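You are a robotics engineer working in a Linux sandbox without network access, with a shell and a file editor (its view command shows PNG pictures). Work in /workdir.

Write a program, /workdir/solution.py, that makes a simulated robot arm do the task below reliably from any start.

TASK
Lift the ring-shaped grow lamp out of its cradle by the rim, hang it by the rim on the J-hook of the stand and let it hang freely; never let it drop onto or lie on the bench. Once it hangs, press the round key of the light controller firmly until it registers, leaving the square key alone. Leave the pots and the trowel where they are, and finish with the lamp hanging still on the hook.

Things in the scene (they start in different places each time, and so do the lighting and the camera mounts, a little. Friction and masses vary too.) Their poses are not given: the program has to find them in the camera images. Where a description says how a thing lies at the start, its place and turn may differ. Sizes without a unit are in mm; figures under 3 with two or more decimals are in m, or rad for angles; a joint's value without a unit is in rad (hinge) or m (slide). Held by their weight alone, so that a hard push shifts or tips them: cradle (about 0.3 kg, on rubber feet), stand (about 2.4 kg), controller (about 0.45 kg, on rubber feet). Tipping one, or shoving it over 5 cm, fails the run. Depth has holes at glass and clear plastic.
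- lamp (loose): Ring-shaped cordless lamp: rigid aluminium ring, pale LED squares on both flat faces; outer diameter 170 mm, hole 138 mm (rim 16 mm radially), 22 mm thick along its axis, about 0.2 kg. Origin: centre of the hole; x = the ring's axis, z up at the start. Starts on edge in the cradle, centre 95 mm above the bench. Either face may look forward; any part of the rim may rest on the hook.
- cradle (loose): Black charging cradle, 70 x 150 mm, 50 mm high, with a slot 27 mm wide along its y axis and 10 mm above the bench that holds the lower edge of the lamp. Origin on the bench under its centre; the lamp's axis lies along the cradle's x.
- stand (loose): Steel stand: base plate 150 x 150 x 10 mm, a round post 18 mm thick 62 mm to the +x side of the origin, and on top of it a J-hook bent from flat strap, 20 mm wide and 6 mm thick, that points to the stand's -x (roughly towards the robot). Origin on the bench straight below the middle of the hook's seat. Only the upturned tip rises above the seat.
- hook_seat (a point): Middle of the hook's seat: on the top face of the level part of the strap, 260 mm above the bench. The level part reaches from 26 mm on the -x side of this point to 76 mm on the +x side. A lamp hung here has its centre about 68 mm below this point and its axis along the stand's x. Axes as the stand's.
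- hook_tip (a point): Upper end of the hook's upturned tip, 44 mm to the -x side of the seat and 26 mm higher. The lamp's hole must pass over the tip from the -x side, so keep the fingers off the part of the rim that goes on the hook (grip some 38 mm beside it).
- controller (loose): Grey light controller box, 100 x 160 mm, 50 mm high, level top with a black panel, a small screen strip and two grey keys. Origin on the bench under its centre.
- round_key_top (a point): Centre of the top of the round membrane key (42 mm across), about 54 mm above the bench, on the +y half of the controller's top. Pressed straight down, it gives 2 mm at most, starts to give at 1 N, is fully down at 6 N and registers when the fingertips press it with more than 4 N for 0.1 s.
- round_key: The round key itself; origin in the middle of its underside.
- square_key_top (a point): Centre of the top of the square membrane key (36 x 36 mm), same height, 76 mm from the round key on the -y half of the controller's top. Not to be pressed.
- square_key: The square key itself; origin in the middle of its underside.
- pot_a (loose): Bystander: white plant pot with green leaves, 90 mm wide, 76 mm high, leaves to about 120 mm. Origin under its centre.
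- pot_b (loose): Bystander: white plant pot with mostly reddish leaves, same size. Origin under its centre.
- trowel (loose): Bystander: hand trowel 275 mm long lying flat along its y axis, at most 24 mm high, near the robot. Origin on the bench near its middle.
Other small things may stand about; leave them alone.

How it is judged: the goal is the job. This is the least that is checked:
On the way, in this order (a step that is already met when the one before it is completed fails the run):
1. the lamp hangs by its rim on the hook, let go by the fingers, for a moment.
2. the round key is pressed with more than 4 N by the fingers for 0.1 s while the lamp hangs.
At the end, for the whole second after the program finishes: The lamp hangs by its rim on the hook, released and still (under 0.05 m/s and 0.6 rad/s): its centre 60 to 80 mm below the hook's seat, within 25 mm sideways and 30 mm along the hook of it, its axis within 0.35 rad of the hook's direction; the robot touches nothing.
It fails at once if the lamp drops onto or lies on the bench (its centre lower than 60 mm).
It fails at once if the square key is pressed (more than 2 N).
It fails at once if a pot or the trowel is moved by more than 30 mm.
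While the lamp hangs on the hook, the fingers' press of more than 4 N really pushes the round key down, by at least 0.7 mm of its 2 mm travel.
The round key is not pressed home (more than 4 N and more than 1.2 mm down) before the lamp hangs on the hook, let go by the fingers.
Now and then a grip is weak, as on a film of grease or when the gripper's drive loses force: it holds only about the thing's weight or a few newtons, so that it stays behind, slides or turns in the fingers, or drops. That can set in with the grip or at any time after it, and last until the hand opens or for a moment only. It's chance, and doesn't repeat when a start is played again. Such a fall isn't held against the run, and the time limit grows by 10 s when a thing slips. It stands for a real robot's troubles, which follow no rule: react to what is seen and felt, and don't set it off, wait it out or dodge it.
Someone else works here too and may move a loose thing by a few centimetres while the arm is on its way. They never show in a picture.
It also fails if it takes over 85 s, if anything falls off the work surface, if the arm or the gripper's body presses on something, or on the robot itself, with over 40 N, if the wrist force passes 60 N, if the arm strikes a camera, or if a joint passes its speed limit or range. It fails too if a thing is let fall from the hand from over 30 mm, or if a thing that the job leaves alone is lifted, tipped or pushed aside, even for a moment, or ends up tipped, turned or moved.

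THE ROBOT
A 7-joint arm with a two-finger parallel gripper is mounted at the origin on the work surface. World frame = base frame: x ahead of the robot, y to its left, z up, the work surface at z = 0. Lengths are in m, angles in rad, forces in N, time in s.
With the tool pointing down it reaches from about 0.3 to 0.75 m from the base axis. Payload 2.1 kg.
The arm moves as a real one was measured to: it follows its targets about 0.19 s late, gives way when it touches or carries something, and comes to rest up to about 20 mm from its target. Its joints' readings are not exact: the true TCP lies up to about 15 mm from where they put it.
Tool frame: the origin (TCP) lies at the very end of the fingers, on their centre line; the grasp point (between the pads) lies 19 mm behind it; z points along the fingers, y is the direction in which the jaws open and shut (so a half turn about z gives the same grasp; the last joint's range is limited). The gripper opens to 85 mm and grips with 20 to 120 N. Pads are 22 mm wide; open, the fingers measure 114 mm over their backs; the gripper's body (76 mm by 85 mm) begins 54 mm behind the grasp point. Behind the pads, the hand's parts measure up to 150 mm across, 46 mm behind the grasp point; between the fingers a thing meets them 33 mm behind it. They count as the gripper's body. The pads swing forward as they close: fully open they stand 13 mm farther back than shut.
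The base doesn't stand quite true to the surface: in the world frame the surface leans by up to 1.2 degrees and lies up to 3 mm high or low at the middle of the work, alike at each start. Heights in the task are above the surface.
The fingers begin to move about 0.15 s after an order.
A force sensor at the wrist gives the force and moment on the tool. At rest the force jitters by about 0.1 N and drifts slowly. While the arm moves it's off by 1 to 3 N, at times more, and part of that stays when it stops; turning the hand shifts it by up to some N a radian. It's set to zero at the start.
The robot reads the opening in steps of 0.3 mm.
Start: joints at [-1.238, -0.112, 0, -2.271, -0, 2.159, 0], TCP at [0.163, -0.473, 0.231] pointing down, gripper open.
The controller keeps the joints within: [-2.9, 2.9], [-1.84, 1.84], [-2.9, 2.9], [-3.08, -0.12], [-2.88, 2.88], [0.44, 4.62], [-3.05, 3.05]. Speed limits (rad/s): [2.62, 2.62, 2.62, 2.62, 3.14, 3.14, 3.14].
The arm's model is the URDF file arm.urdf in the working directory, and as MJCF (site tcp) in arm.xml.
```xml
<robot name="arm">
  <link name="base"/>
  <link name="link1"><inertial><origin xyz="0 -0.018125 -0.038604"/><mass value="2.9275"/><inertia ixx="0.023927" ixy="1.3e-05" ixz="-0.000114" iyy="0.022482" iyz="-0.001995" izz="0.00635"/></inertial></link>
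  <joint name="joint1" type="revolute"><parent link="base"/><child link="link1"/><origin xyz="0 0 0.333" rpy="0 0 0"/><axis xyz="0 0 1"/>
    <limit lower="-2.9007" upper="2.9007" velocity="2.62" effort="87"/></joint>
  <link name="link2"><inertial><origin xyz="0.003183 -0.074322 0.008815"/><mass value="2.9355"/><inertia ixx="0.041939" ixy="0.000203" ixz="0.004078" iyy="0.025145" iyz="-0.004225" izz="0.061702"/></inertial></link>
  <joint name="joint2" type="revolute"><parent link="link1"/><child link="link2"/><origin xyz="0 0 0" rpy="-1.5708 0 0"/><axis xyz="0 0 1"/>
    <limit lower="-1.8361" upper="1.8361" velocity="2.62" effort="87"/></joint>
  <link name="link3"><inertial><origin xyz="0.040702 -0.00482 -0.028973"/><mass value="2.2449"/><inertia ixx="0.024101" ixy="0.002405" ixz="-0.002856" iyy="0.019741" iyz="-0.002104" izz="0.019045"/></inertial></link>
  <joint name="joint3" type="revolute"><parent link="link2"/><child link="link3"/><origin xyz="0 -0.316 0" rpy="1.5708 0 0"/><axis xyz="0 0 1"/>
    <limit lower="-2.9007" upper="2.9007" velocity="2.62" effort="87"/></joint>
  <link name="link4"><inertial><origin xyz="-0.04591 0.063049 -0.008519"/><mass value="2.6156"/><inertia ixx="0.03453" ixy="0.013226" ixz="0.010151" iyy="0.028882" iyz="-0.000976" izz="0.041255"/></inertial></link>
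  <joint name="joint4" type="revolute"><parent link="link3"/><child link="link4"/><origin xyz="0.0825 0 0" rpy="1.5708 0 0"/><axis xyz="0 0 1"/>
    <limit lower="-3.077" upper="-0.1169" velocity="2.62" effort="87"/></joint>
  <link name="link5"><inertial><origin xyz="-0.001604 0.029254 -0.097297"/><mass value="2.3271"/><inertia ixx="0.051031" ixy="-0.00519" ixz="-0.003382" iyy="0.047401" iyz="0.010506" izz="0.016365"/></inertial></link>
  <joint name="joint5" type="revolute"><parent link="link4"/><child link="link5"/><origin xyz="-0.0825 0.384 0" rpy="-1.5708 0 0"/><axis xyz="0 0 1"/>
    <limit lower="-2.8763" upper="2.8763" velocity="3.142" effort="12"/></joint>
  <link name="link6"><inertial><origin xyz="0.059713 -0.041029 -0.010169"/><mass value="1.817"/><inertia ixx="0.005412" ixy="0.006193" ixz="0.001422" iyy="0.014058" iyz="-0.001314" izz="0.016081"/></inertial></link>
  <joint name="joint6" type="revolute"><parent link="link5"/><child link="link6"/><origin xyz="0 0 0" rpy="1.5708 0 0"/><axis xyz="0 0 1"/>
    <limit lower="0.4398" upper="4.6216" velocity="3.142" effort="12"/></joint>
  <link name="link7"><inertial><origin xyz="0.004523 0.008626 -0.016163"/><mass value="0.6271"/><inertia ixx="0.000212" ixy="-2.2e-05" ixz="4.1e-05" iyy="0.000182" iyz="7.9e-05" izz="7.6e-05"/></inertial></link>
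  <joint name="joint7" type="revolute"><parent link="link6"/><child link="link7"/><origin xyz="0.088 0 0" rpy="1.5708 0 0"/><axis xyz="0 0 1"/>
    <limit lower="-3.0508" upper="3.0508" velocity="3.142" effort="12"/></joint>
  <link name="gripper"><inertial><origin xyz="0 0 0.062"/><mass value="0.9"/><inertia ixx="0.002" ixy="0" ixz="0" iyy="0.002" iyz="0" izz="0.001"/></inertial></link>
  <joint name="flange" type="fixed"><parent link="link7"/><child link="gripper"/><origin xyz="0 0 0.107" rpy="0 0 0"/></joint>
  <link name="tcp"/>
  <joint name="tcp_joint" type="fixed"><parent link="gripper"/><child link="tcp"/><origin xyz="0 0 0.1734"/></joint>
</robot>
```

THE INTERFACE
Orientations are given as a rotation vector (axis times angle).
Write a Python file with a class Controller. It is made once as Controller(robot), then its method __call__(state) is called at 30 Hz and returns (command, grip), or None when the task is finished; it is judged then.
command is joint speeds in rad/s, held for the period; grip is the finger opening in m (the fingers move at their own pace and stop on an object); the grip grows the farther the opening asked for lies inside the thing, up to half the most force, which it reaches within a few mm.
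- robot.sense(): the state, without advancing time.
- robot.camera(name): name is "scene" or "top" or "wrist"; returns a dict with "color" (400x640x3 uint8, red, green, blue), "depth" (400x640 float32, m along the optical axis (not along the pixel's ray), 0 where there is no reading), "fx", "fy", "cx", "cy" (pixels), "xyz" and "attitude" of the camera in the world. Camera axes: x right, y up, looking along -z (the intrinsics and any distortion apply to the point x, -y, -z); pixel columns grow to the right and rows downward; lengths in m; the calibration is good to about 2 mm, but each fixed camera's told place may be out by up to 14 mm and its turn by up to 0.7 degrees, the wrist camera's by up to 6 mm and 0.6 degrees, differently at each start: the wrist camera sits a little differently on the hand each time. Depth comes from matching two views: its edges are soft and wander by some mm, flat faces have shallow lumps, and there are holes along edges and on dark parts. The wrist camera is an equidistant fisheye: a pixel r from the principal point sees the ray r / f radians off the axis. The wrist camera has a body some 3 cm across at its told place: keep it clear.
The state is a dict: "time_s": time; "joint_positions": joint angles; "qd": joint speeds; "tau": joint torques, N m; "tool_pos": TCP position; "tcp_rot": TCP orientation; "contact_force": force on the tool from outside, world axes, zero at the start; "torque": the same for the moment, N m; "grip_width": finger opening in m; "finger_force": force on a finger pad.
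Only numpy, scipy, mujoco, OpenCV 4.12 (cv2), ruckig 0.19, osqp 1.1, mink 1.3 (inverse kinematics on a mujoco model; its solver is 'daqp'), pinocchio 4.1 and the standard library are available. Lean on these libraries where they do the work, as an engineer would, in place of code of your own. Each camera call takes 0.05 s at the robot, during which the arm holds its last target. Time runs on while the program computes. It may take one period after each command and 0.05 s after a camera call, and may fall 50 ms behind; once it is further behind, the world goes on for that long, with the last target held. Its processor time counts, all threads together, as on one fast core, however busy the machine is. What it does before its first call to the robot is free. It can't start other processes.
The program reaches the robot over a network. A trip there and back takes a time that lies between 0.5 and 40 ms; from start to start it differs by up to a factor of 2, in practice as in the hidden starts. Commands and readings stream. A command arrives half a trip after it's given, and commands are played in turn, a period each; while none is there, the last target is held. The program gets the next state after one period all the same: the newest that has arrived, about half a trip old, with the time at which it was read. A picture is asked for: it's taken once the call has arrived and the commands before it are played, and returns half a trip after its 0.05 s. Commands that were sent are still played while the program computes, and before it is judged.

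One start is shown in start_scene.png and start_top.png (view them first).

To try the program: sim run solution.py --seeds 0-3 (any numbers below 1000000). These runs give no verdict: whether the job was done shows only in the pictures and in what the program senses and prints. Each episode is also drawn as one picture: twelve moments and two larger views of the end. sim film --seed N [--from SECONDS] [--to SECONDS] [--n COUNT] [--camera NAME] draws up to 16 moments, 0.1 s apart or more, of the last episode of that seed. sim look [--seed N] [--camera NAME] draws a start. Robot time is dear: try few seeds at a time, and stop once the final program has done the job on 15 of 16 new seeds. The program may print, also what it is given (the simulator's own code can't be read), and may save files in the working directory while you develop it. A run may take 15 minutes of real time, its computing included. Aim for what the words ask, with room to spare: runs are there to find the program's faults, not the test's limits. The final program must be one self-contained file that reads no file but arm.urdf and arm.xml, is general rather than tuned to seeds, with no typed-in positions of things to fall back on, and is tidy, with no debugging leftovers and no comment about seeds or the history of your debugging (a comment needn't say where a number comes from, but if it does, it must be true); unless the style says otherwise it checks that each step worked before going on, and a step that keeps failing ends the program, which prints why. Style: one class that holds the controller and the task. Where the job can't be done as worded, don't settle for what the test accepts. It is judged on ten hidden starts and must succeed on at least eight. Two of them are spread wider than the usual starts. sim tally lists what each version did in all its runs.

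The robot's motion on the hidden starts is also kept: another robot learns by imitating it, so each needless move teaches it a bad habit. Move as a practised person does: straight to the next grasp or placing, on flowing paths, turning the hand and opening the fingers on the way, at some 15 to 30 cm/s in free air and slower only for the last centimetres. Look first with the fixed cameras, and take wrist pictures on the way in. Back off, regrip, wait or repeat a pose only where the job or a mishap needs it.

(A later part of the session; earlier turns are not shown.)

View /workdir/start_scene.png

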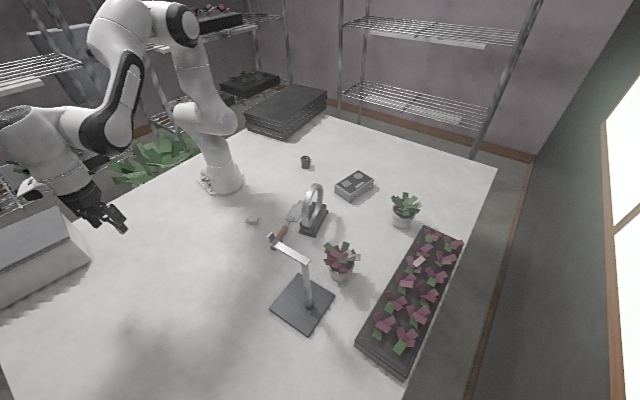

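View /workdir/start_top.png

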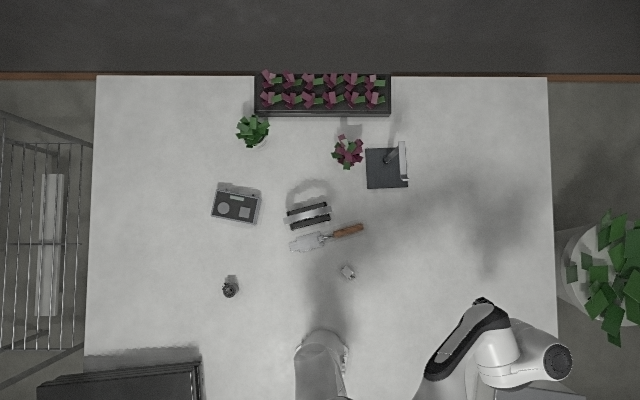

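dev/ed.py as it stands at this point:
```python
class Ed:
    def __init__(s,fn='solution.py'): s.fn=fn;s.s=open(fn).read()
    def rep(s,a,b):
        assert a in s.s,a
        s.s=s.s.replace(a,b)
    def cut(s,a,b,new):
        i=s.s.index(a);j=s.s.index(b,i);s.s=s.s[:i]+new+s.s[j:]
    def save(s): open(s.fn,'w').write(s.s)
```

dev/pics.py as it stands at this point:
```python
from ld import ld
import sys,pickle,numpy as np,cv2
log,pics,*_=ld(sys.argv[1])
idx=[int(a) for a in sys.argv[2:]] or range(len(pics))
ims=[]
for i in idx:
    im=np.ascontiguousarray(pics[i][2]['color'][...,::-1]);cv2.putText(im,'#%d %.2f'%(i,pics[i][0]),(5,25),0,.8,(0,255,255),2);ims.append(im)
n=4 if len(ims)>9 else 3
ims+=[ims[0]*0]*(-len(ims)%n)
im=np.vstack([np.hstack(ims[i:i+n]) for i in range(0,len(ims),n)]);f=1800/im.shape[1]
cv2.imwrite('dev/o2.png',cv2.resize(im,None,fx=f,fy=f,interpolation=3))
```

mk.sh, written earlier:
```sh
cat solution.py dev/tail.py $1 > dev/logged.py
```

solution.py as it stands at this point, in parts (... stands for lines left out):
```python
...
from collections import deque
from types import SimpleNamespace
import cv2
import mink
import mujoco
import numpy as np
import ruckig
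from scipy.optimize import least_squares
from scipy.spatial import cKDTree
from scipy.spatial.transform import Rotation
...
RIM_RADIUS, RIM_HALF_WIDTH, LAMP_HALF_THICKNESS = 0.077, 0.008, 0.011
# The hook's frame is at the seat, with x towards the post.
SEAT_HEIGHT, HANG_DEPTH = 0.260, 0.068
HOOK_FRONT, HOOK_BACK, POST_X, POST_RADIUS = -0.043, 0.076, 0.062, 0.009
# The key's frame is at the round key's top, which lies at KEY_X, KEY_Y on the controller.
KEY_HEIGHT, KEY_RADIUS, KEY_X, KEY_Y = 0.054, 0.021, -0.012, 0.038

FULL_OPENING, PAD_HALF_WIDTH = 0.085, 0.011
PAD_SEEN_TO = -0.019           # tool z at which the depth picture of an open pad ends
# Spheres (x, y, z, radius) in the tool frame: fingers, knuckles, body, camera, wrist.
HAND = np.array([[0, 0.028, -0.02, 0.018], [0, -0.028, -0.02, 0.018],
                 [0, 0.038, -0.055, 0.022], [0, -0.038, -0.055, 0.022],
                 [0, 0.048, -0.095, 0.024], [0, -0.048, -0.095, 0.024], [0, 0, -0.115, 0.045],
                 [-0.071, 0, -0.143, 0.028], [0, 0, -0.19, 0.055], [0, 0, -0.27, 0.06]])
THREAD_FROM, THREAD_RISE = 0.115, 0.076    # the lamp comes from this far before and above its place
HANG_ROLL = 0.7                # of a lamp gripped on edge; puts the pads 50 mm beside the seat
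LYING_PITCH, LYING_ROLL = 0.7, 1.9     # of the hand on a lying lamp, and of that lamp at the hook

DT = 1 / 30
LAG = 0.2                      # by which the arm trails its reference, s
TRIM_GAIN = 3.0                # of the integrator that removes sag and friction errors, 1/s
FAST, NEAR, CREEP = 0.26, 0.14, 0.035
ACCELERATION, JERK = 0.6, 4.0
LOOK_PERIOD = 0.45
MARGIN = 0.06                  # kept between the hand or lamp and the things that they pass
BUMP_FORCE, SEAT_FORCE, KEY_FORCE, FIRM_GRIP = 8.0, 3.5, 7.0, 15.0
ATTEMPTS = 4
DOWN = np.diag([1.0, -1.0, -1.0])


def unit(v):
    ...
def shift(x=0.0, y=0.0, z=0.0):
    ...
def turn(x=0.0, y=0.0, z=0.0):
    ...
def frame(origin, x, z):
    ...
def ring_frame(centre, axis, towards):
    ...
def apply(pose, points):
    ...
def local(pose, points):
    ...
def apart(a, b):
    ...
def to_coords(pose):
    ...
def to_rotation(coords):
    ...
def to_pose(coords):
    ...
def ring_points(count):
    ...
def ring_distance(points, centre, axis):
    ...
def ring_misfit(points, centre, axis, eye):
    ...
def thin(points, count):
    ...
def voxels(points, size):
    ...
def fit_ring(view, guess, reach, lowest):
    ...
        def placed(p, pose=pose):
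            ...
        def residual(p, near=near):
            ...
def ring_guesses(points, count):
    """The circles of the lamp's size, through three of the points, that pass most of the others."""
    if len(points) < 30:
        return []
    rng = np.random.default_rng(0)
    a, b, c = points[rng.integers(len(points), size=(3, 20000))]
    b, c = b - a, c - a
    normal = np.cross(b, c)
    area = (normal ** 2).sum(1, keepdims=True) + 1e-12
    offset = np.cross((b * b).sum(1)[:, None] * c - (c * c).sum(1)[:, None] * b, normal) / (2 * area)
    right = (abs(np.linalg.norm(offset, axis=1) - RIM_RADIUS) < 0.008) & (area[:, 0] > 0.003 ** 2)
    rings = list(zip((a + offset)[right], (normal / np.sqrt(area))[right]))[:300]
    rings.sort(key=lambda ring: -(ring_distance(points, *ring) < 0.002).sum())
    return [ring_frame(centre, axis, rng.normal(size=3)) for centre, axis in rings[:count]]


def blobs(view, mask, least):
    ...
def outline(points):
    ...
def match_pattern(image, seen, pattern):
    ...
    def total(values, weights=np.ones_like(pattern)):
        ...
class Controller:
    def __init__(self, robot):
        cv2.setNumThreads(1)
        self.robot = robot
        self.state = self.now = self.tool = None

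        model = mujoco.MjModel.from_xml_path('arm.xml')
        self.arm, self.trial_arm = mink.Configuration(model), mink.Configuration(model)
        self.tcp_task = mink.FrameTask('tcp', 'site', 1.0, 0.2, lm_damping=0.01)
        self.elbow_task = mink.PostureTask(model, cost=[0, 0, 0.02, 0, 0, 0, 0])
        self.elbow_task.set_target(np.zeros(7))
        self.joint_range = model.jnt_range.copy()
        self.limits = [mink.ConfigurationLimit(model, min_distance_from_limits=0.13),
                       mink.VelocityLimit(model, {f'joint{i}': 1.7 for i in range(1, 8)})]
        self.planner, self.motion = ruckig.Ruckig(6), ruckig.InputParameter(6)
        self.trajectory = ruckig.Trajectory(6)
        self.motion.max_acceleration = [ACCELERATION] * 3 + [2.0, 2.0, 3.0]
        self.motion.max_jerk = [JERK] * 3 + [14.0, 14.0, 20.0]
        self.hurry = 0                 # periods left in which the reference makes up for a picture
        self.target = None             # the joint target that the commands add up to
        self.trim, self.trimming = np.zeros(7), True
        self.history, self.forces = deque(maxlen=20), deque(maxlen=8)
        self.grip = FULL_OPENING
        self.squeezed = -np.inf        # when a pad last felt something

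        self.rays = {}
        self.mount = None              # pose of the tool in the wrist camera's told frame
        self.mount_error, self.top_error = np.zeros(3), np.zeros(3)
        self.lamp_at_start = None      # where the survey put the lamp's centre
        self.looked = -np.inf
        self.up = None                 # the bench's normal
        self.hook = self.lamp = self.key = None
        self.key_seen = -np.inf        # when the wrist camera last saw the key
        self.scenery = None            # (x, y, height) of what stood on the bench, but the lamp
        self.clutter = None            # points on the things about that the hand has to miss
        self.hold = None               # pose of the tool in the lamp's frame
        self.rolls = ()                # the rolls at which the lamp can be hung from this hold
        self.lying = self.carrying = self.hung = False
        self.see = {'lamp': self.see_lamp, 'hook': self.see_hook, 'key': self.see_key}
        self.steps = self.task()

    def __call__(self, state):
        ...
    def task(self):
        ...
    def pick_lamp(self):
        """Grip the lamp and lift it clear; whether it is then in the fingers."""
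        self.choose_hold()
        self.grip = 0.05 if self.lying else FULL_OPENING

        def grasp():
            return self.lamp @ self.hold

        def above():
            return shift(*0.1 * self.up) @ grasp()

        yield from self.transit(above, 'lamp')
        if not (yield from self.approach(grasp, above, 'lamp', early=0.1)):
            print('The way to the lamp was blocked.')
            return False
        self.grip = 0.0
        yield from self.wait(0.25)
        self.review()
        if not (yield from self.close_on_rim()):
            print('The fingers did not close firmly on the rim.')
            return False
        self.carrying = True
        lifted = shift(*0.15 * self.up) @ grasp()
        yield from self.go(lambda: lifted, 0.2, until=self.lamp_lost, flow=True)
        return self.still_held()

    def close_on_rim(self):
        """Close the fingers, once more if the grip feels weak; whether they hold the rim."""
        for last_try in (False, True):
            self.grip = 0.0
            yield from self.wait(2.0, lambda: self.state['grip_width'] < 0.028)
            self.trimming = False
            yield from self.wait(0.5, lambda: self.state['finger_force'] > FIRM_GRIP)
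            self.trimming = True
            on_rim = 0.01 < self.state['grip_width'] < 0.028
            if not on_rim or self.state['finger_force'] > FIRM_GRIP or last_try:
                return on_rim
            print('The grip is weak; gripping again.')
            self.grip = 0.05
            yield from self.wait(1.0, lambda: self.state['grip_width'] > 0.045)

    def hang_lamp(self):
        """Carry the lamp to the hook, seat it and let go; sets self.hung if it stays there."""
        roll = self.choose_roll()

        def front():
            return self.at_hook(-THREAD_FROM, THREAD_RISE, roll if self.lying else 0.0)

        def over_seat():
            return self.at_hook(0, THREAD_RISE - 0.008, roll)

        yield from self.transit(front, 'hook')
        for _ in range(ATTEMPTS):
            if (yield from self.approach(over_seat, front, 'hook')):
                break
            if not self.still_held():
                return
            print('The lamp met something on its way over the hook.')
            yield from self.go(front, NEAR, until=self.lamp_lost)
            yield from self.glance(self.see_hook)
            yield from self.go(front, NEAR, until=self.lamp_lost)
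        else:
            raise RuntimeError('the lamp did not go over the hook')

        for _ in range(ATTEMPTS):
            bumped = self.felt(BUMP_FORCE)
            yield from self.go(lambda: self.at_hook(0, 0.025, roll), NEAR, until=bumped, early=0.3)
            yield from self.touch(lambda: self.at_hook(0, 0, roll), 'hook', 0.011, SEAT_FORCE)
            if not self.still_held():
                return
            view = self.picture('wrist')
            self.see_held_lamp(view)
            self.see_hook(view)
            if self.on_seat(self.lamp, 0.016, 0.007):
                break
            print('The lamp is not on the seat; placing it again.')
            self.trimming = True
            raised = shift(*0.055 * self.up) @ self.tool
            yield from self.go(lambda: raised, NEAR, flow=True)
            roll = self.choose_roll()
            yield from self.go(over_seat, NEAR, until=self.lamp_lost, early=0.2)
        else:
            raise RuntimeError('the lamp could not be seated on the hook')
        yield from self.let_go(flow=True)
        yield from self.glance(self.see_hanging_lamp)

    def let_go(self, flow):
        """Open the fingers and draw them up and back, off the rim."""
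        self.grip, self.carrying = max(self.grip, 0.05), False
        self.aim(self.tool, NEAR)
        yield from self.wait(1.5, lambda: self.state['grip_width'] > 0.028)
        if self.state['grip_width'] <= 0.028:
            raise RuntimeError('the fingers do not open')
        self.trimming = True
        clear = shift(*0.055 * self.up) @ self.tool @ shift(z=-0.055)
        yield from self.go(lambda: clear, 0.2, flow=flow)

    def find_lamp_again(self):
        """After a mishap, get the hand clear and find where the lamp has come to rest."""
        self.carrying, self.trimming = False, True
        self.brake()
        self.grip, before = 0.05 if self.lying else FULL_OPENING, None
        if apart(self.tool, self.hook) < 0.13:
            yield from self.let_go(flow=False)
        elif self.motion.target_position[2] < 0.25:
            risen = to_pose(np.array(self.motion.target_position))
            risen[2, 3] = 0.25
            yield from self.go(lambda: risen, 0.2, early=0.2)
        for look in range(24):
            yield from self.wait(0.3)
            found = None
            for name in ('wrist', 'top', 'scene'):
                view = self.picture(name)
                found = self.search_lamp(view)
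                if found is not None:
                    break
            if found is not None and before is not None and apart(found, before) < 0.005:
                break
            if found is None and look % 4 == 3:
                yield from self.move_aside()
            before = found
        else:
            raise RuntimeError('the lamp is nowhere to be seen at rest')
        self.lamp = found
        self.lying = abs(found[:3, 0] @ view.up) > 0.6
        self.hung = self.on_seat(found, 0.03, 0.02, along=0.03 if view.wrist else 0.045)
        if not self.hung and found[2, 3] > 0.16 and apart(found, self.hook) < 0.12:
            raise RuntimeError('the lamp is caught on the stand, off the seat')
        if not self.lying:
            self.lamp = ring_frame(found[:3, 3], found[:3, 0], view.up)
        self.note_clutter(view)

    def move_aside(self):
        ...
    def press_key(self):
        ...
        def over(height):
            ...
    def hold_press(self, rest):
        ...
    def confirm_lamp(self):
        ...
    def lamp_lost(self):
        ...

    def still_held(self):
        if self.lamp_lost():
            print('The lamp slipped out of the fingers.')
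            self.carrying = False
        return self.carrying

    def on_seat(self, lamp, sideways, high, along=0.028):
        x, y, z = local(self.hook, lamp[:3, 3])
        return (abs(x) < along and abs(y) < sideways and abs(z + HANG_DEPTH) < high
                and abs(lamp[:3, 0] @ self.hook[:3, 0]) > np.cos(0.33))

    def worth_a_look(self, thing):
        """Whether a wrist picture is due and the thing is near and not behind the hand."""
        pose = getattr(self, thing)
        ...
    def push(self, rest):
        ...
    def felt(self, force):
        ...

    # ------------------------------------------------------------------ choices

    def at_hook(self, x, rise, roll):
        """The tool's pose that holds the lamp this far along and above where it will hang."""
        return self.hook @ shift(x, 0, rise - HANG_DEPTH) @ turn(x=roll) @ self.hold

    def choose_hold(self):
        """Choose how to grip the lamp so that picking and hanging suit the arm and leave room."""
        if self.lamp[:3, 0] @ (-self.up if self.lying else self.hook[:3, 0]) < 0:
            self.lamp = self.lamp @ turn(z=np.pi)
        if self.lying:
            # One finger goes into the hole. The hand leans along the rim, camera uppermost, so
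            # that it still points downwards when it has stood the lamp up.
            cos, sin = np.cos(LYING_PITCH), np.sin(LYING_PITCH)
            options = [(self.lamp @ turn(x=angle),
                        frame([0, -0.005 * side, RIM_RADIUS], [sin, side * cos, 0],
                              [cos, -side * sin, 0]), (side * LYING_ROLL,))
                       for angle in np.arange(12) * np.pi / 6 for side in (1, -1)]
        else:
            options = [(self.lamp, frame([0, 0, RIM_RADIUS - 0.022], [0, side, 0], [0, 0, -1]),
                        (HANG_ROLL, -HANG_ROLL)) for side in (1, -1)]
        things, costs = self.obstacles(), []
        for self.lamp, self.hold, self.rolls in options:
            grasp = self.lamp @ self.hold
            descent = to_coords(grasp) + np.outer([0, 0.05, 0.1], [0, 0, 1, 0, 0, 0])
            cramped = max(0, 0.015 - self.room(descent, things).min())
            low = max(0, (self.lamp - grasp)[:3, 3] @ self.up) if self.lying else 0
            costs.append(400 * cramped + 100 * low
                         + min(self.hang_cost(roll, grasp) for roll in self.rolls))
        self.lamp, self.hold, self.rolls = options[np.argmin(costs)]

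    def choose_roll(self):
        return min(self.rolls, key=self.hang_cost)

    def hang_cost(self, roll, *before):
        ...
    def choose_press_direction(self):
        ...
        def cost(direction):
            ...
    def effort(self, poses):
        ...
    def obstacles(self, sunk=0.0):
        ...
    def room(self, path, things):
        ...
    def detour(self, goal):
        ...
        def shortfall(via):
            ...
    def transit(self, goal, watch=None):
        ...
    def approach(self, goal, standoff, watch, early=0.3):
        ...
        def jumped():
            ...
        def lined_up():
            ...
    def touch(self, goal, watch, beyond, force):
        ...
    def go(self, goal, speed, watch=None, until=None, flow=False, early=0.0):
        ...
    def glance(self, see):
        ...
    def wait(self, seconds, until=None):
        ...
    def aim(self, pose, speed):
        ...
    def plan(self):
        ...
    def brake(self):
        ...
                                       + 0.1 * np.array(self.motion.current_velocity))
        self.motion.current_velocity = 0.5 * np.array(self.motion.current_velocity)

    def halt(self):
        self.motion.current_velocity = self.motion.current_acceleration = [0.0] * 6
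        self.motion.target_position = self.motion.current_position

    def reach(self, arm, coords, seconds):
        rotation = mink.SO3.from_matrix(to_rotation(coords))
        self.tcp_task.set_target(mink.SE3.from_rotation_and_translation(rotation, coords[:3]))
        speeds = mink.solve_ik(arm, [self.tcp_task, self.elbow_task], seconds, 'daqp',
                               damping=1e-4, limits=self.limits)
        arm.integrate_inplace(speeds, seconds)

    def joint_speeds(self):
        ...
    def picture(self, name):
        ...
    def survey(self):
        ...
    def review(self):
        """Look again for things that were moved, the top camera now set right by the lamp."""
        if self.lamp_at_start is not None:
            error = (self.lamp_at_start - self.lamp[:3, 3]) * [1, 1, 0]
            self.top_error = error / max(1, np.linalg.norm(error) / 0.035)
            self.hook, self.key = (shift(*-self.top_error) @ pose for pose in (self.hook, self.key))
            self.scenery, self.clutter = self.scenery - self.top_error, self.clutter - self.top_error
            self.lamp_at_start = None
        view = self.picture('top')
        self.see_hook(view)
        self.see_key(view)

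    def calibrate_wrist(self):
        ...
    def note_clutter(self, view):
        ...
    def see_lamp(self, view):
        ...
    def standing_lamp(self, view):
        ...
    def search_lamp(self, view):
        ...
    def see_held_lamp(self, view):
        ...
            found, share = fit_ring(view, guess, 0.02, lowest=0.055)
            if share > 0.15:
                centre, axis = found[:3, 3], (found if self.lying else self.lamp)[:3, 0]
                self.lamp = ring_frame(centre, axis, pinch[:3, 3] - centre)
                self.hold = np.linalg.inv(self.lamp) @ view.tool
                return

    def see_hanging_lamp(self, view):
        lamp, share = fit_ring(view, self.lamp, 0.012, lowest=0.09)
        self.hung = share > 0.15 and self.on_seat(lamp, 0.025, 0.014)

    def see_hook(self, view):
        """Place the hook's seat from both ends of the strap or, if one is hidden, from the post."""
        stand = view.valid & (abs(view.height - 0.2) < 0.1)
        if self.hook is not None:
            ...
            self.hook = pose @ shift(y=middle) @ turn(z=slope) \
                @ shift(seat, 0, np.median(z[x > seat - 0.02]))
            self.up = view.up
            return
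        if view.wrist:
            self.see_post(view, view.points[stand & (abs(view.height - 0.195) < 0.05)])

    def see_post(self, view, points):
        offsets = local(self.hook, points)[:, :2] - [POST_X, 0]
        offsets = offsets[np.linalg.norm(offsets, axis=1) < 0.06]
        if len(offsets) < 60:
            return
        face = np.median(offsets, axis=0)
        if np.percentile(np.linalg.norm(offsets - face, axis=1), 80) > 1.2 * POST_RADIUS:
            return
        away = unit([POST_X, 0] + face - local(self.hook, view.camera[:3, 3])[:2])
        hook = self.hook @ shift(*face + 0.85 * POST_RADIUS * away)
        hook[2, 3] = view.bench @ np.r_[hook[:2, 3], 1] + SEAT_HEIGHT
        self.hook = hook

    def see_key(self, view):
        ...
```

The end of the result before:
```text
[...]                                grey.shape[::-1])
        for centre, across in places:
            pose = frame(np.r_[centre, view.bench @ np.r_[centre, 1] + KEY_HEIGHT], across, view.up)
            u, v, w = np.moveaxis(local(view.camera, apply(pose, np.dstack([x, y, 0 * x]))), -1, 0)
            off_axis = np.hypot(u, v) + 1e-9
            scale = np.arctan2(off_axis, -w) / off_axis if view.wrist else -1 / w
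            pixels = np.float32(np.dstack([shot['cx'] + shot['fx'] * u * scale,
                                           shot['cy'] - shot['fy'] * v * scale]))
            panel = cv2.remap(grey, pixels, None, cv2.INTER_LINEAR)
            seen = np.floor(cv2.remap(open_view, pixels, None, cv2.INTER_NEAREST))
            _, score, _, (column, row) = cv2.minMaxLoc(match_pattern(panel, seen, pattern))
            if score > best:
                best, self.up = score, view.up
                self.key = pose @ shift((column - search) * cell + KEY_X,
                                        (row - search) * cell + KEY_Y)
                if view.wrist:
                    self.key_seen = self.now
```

```bash
cd /workdir/dev; python - <<'E'
from ed import Ed
e=Ed('../solution.py')
e.cut("    def hang_lamp","    def let_go",'''    def hang_lamp(self):
        """Carry the lamp to the hook, seat it and let go; sets self.hung if it stays there."""
        self.choose_roll()
        if (yield from self.thread_lamp()) and (yield from self.seat_lamp()):
            yield from self.let_go(flow=True)
            yield from self.glance(self.see_hanging_lamp)

    def thread_lamp(self):
        """Bring the lamp's hole over the hook's tip; whether the lamp is still in the fingers."""
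        yield from self.transit(self.before_hook, 'hook')
        for _ in range(ATTEMPTS):
            if (yield from self.approach(self.over_seat, self.before_hook, 'hook')):
                return True
            if not self.still_held():
                return False
            print('The lamp met something on its way over the hook.')
            yield from self.go(self.before_hook, NEAR, until=self.lamp_lost)
            yield from self.glance(self.see_hook)
            yield from self.go(self.before_hook, NEAR, until=self.lamp_lost)
        raise RuntimeError('the lamp did not go over the hook')

    def seat_lamp(self):
        """Lower the lamp until the strap carries it; whether it is still in the fingers."""
        for _ in range(ATTEMPTS):
            yield from self.go(lambda: self.at_hook(0, 0.025, self.roll), NEAR,
                               until=self.felt(BUMP_FORCE), early=0.3)
            yield from self.touch(lambda: self.at_hook(0, 0, self.roll), 'hook', 0.011, SEAT_FORCE)
            if not self.still_held():
                return False
            view = self.picture('wrist')
            self.see_held_lamp(view)
            self.see_hook(view)
            if self.on_seat(self.lamp, 0.016, 0.007):
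                return True
            print('The lamp is not on the seat; placing it again.')
            self.trimming = True
            raised = shift(*0.055 * self.up) @ self.tool
            yield from self.go(lambda: raised, NEAR, flow=True)
            self.choose_roll()
            yield from self.go(self.over_seat, NEAR, until=self.lamp_lost, early=0.2)
        raise RuntimeError('the lamp could not be seated on the hook')

''')
e.rep('''    def choose_hold(self):''','''    def before_hook(self):
        return self.at_hook(-THREAD_FROM, THREAD_RISE, self.roll if self.lying else 0.0)

    def over_seat(self):
        return self.at_hook(0, THREAD_RISE - 0.008, self.roll)

    def choose_hold(self):''')
e.rep("        return min(self.rolls, key=self.hang_cost)","        self.roll = min(self.rolls, key=self.hang_cost)")
e.rep("        self.rolls = ()                # the rolls at which the lamp can be hung from this hold","        self.rolls, self.roll = (), 0  # the rolls that this hold can hang at, and the chosen one")
e.rep("""        for self.lamp, self.hold, self.rolls in options:
""","""        for option in options:
            self.lamp, self.hold, self.rolls = option
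""")
e.rep("""            self.scenery, self.clutter = self.scenery - self.top_error, self.clutter - self.top_error
""","""            self.scenery -= self.top_error
            self.clutter -= self.top_error
""")
e.rep("    offset = np.cross((b * b).sum(1)[:, None] * c - (c * c).sum(1)[:, None] * b, normal) / (2 * area)","    offset = np.cross((b * b).sum(1)[:, None] * c - (c * c).sum(1)[:, None] * b, normal) / area / 2")
e.rep("""    def see_post(self, view, points):
""",'''    def see_post(self, view, points):
        """Shift the hook to where the near face of the post shows among the points."""
''')
e.rep("""    def see_hanging_lamp(self, view):
""",'''    def see_hanging_lamp(self, view):
        """Check that the lamp has stayed on the seat without the fingers."""
''')
e.rep("""    def on_seat(self, lamp, sideways, high, along=0.028):
""",'''    def on_seat(self, lamp, sideways, high, along=0.028):
        """Whether the lamp is where it would hang, within these tolerances."""
''')
e.rep("""    def reach(self, arm, coords, seconds):
""",'''    def reach(self, arm, coords, seconds):
        """Move the model arm one inverse-kinematics step towards the pose."""
''')
e.rep("""        self.grip, before = 0.05 if self.lying else FULL_OPENING, None
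""","""        self.grip = PART_OPENING if self.lying else FULL_OPENING
""")
e.rep("        for look in range(24):","        before = None\n        for look in range(24):")
e.rep("self.grip = 0.05 if","self.grip = PART_OPENING if");e.rep("self.grip = 0.05\n","self.grip = PART_OPENING\n");e.rep("max(self.grip, 0.05)","max(self.grip, PART_OPENING)")
e.rep("FULL_OPENING, PAD_HALF_WIDTH = 0.085, 0.011","FULL_OPENING, PART_OPENING, PAD_HALF_WIDTH = 0.085, 0.05, 0.011")
e.rep("FAST, NEAR, CREEP = 0.26, 0.14, 0.035","FAST, NEAR, CREEP = 0.26, 0.14, 0.035      # speeds: in free air, closing in, touching down")
e.rep("LOOK_PERIOD = 0.45","LOOK_PERIOD = 0.45             # least time between wrist pictures on the way in, s")
e.save()
E
cd ..; awk 'length>100{print FNR}' solution.py; OMP_NUM_THREADS=1 python dev/sur.py 12 | head -3; OMP_NUM_THREADS=1 python dev/sur.py 4 1 | head -2; md5sum solution.py; sim run solution.py --seeds 100-103
```

```text
    T [14.083 14.134 15.258 17.429 17.8  ] argmin [0 2 3] argmax [ 9 10  1]
    n [11.   11.55 13.   15.45 16.  ] argmin [10  1  8] argmax [9 7 5]
   hs [10.227 10.636 15.248 19.536 20.099] argmin [7 8 6] argmax [10  9  1]
    T [15.358 15.367 15.904 17.376 17.55 ] argmin [2 0 3] argmax [1 3 0]
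    n [14.   14.15 15.   17.55 18.  ] argmin [1 2 3] argmax [0 3 2]
e6deba9e532544819566e15a74883cb4  solution.py
seed 100: ran (19.18 s, 0.09 s of it while the program computed)
  peaks (forces smoothed over 0.04 s; joint_speed as a share of its limit): {'wrist_N': 8.27, 'joint_speed': 0.52}
  printed:
    The round key was not pressed home.
    Done: the round key was pressed and the lamp hangs still on the hook.
seed 101: ran (16.19 s, 0.05 s of it while the program computed)
  peaks (forces smoothed over 0.04 s; joint_speed as a share of its limit): {'wrist_N': 10.3, 'joint_speed': 0.28}
  printed:
    Done: the round key was pressed and the lamp hangs still on the hook.
seed 102: ran (17.52 s)
  peaks (forces smoothed over 0.04 s; joint_speed as a share of its limit): {'wrist_N': 10.26, 'joint_speed': 0.43}; upsets: ['stand was moved 26 mm at 8.5 s']
  printed:
    Done: the round key was pressed and the lamp hangs still on the hook.
seed 103: ran (19.32 s)
  peaks (forces smoothed over 0.04 s; joint_speed as a share of its limit): {'wrist_N': 9.81, 'joint_speed': 0.33}; upsets: ['stand was moved 18 mm at 8.8 s']
  printed:
    The lamp is not on the seat; placing it again.
    Done: the round key was pressed and the lamp hangs still on the hook.
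seed 100 drawn, picture: /workdir/pics/film_33_100.png
seed 101 drawn, picture: /workdir/pics/film_33_101.png
seed 102 drawn, picture: /workdir/pics/film_33_102.png
seed 103 drawn, picture: /workdir/pics/film_33_103.png
4 run
```

```bash
cd /workdir; sh dev/mk.sh; sim run dev/logged.py --seeds 100; sim run dev/logged.py --seeds 103; python dev/an.py 17 | grep -v see_held; cp dev/o.png dev/p17.png;  python dev/an.py 16 | tail -32; python dev/pics.py 16
```

View /workdir/dev/o.png

View /workdir/dev/o2.png

```text
seed 100: ran (17.42 s, 0.07 s of it while the program computed)
  peaks (forces smoothed over 0.04 s; joint_speed as a share of its limit): {'wrist_N': 9.8, 'joint_speed': 0.52}
  printed:
    Done: the round key was pressed and the lamp hangs still on the hook.
    log 16
seed 100 drawn, picture: /workdir/pics/film_34_100.png
1 run
seed 103: ran (19.54 s)
  peaks (forces smoothed over 0.04 s; joint_speed as a share of its limit): {'wrist_N': 9.81, 'joint_speed': 0.33}; upsets: ['stand was moved 18 mm at 8.8 s']
  printed:
    The lamp is not on the seat; placing it again.
    Done: the round key was pressed and the lamp hangs still on the hook.
    log 17
seed 103 drawn, picture: /workdir/pics/film_35_103.png
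1 run
0.00 pick_lamp:315 transit:666 [ 0.1631 -0.4719  0.2295]
0.00     see_lamp #1 top 0.012 [ 0.4831 -0.3935  0.0851]   17
0.00     see_hook #1 top 0.004 [0.4419 0.3934 0.2652]    7
0.00     see_key #1 top 0.008 [0.531  0.1231 0.0563]   30
0.83     see_lamp #2 wrist 0.016 [ 0.4743 -0.4387  0.0912]   14
1.41 pick_lamp:316 approach:680 [ 0.3598 -0.4295  0.2393]
1.41     see_lamp #3 wrist 0.012 [ 0.4755 -0.4355  0.0934]   14
1.99     see_lamp #4 wrist 0.016 [ 0.4753 -0.4322  0.0938]   14
2.40 pick_lamp:320 [ 0.48   -0.4339  0.1696]
2.67 pick_lamp:322 close_on_rim:334 [ 0.4788 -0.4333  0.1444]
2.67     see_hook #5 top 0.016 [0.4349 0.3583 0.2646]    7
2.67     see_key #5 top 0.024 [0.5241 0.0888 0.0556]   30
2.98 pick_lamp:322 close_on_rim:336 [ 0.4803 -0.4338  0.1435]
3.04 pick_lamp:327 [ 0.4801 -0.434   0.1441]
3.77 hang_lamp:348 thread_lamp:354 transit:665 [ 0.4745 -0.432   0.1997]
6.38 hang_lamp:348 thread_lamp:354 transit:666 [0.3484 0.0947 0.3095]
6.84 hang_lamp:348 thread_lamp:356 approach:680 [0.3163 0.2041 0.3175]
6.97     see_hook #6 wrist 0.012 [0.4564 0.3615 0.2676]    5 lamp in hook [-0.1516 -0.0989  0.0084]
7.53     see_hook #7 wrist 0.012 [0.4532 0.3638 0.2667]    6 lamp in hook [-0.1031  0.0057  0.0021]
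7.90 hang_lamp:348 seat_lamp:369 [0.4067 0.3388 0.3128]
8.27 hang_lamp:348 seat_lamp:371 touch:714 [0.4485 0.3266 0.3006]
8.37 hang_lamp:348 seat_lamp:371 touch:712 [0.4532 0.327  0.2925]
8.47 hang_lamp:348 seat_lamp:371 touch:714 [0.4561 0.3288 0.2829]
8.47     see_hook #8 wrist 0.004 [0.4533 0.3642 0.2627]    7 lamp in hook [ 0.0006 -0.002  -0.0199]
9.48 hang_lamp:348 seat_lamp:382 [0.456  0.3317 0.2356]
9.48     see_hook #9 wrist 0.008 [0.4508 0.3486 0.2628]    7 lamp in hook [ 0.0044  0.0165 -0.0645]
9.99 hang_lamp:348 seat_lamp:384 [0.4569 0.3319 0.2358]
10.29 hang_lamp:348 seat_lamp:369 [0.4605 0.3334 0.2487]
10.76 hang_lamp:348 seat_lamp:371 touch:714 [0.4606 0.3176 0.3014]
10.93 hang_lamp:348 seat_lamp:371 touch:712 [0.4537 0.3154 0.289 ]
11.03 hang_lamp:348 seat_lamp:371 touch:714 [0.4495 0.3133 0.2765]
11.03     see_hook #10 wrist 0.004 [0.4513 0.3461 0.2621]    6 lamp in hook [-0.0075  0.0002 -0.0269]
12.07 hang_lamp:349 let_go:391 [0.4557 0.3156 0.231 ]
12.07     see_hook #11 wrist 0.008 [0.4517 0.3472 0.2623]    6 lamp in hook [ 0.0008  0.0021 -0.0687]
12.38 hang_lamp:349 let_go:396 [0.4563 0.3158 0.2304]
12.85 hang_lamp:350 [0.4595 0.3159 0.2373]
12.95 press_key:450 transit:666 [0.4613 0.3141 0.2515]
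12.95     see_hanging_lamp #12 wrist 0.020 [0.4523 0.3487 0.1936]    6 HUNG
13.99 press_key:451 approach:680 [0.4884 0.175  0.2709]
14.26     see_key #13 wrist 0.016 [0.5352 0.0865 0.0577]   29 HUNG
14.83     see_key #14 wrist 0.012 [0.5358 0.0908 0.0573]   28 HUNG
14.98 press_key:454 touch:714 [0.5226 0.0939 0.126 ]
15.08 press_key:454 touch:712 [0.5241 0.0925 0.1128]
15.18 press_key:454 touch:714 [0.5272 0.0916 0.1013]
15.18     see_key #15 wrist 0.012 [0.5347 0.0931 0.0572]   29 HUNG
16.23 press_key:455 hold_press:481 [0.5336 0.0911 0.0553]
16.46 press_key:459 [0.5337 0.0911 0.0554]
17.32 confirm_lamp:495 [0.5438 0.0933 0.1062]
17.32     see_key #16 wrist 0.024 [0.5358 0.0924 0.0571]   28 HUNG
17.94  [0.54   0.0924 0.1215]
cpu [(0.0, 0.11), (2.67, 0.066), (17.32, 0.119)]
2.73     see_key #6 top 0.020 [0.6602 0.0476 0.054 ]  -21
3.11 pick_lamp:322 close_on_rim:336 [ 0.4254 -0.2851  0.1451]
3.17 pick_lamp:327 [ 0.4255 -0.2856  0.1456]
3.91 hang_lamp:348 thread_lamp:354 transit:666 [ 0.4241 -0.2849  0.1988]
6.51 hang_lamp:348 thread_lamp:356 approach:680 [0.3577 0.2496 0.3174]
6.74     see_held_lamp #7 wrist 0.016 [ 0.0027 -0.0004  0.0503]  -90 centre in tool [-0.0019  0.0027  0.0503]
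6.74     see_hook #7 wrist 0.020 [0.4749 0.4269 0.2695]   18 lamp in hook [-0.1504 -0.0656  0.0034]
7.32     see_hook #8 wrist 0.004 [0.4688 0.4268 0.2664]   18 lamp in hook [-0.0753 -0.0002 -0.0023]
7.70 hang_lamp:348 seat_lamp:369 [0.453  0.3882 0.3092]
8.10 hang_lamp:348 seat_lamp:371 touch:714 [0.4778 0.3923 0.2976]
8.17 hang_lamp:348 seat_lamp:371 touch:712 [0.4775 0.3936 0.2934]
8.27 hang_lamp:348 seat_lamp:371 touch:714 [0.4776 0.3955 0.2851]
8.27     see_hook #9 wrist 0.004 [0.4666 0.4266 0.2632]   19 lamp in hook [-0.0008 -0.0001 -0.0191]
9.42 hang_lamp:349 let_go:391 [0.4788 0.3959 0.2326]
9.42     see_held_lamp #10 wrist 0.008 [ 0.0027 -0.0005  0.0503]  -90 centre in tool [-0.0022  0.0027  0.0503]
9.42     see_hook #10 wrist 0.004 [0.4674 0.4277 0.2631]   19 lamp in hook [-0.0015  0.0001 -0.0686]
9.73 hang_lamp:349 let_go:396 [0.4789 0.3966 0.2321]
10.17 hang_lamp:350 [0.4839 0.3942 0.2362]
10.27 press_key:450 transit:666 [0.4873 0.3923 0.2481]
10.27     see_hanging_lamp #11 wrist 0.020 [0.4659 0.4264 0.1945]   19 HUNG
11.85 press_key:451 approach:680 [0.6024 0.137  0.2302]
12.15     see_key #12 wrist 0.020 [0.6602 0.0476 0.054 ]  -21 HUNG
12.72     see_key #13 wrist 0.020 [0.6678 0.052  0.0584]  -24 HUNG
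12.90 press_key:454 touch:712 [0.6589 0.0479 0.0953]
13.00 press_key:454 touch:714 [0.66   0.0481 0.0843]
13.00     see_key #14 wrist 0.020 [0.6678 0.052  0.0584]  -24 HUNG
14.18 press_key:455 hold_press:481 [0.665  0.0518 0.0561]
14.51 press_key:459 [0.6652 0.0518 0.0564]
15.41 confirm_lamp:495 [0.672  0.0531 0.107 ]
15.41     see_key #15 wrist 0.016 [0.6678 0.052  0.0585]  -24 HUNG
15.82  [0.6706 0.0531 0.1216]
cpu [(0.0, 0.166), (15.41, 0.117)]
```

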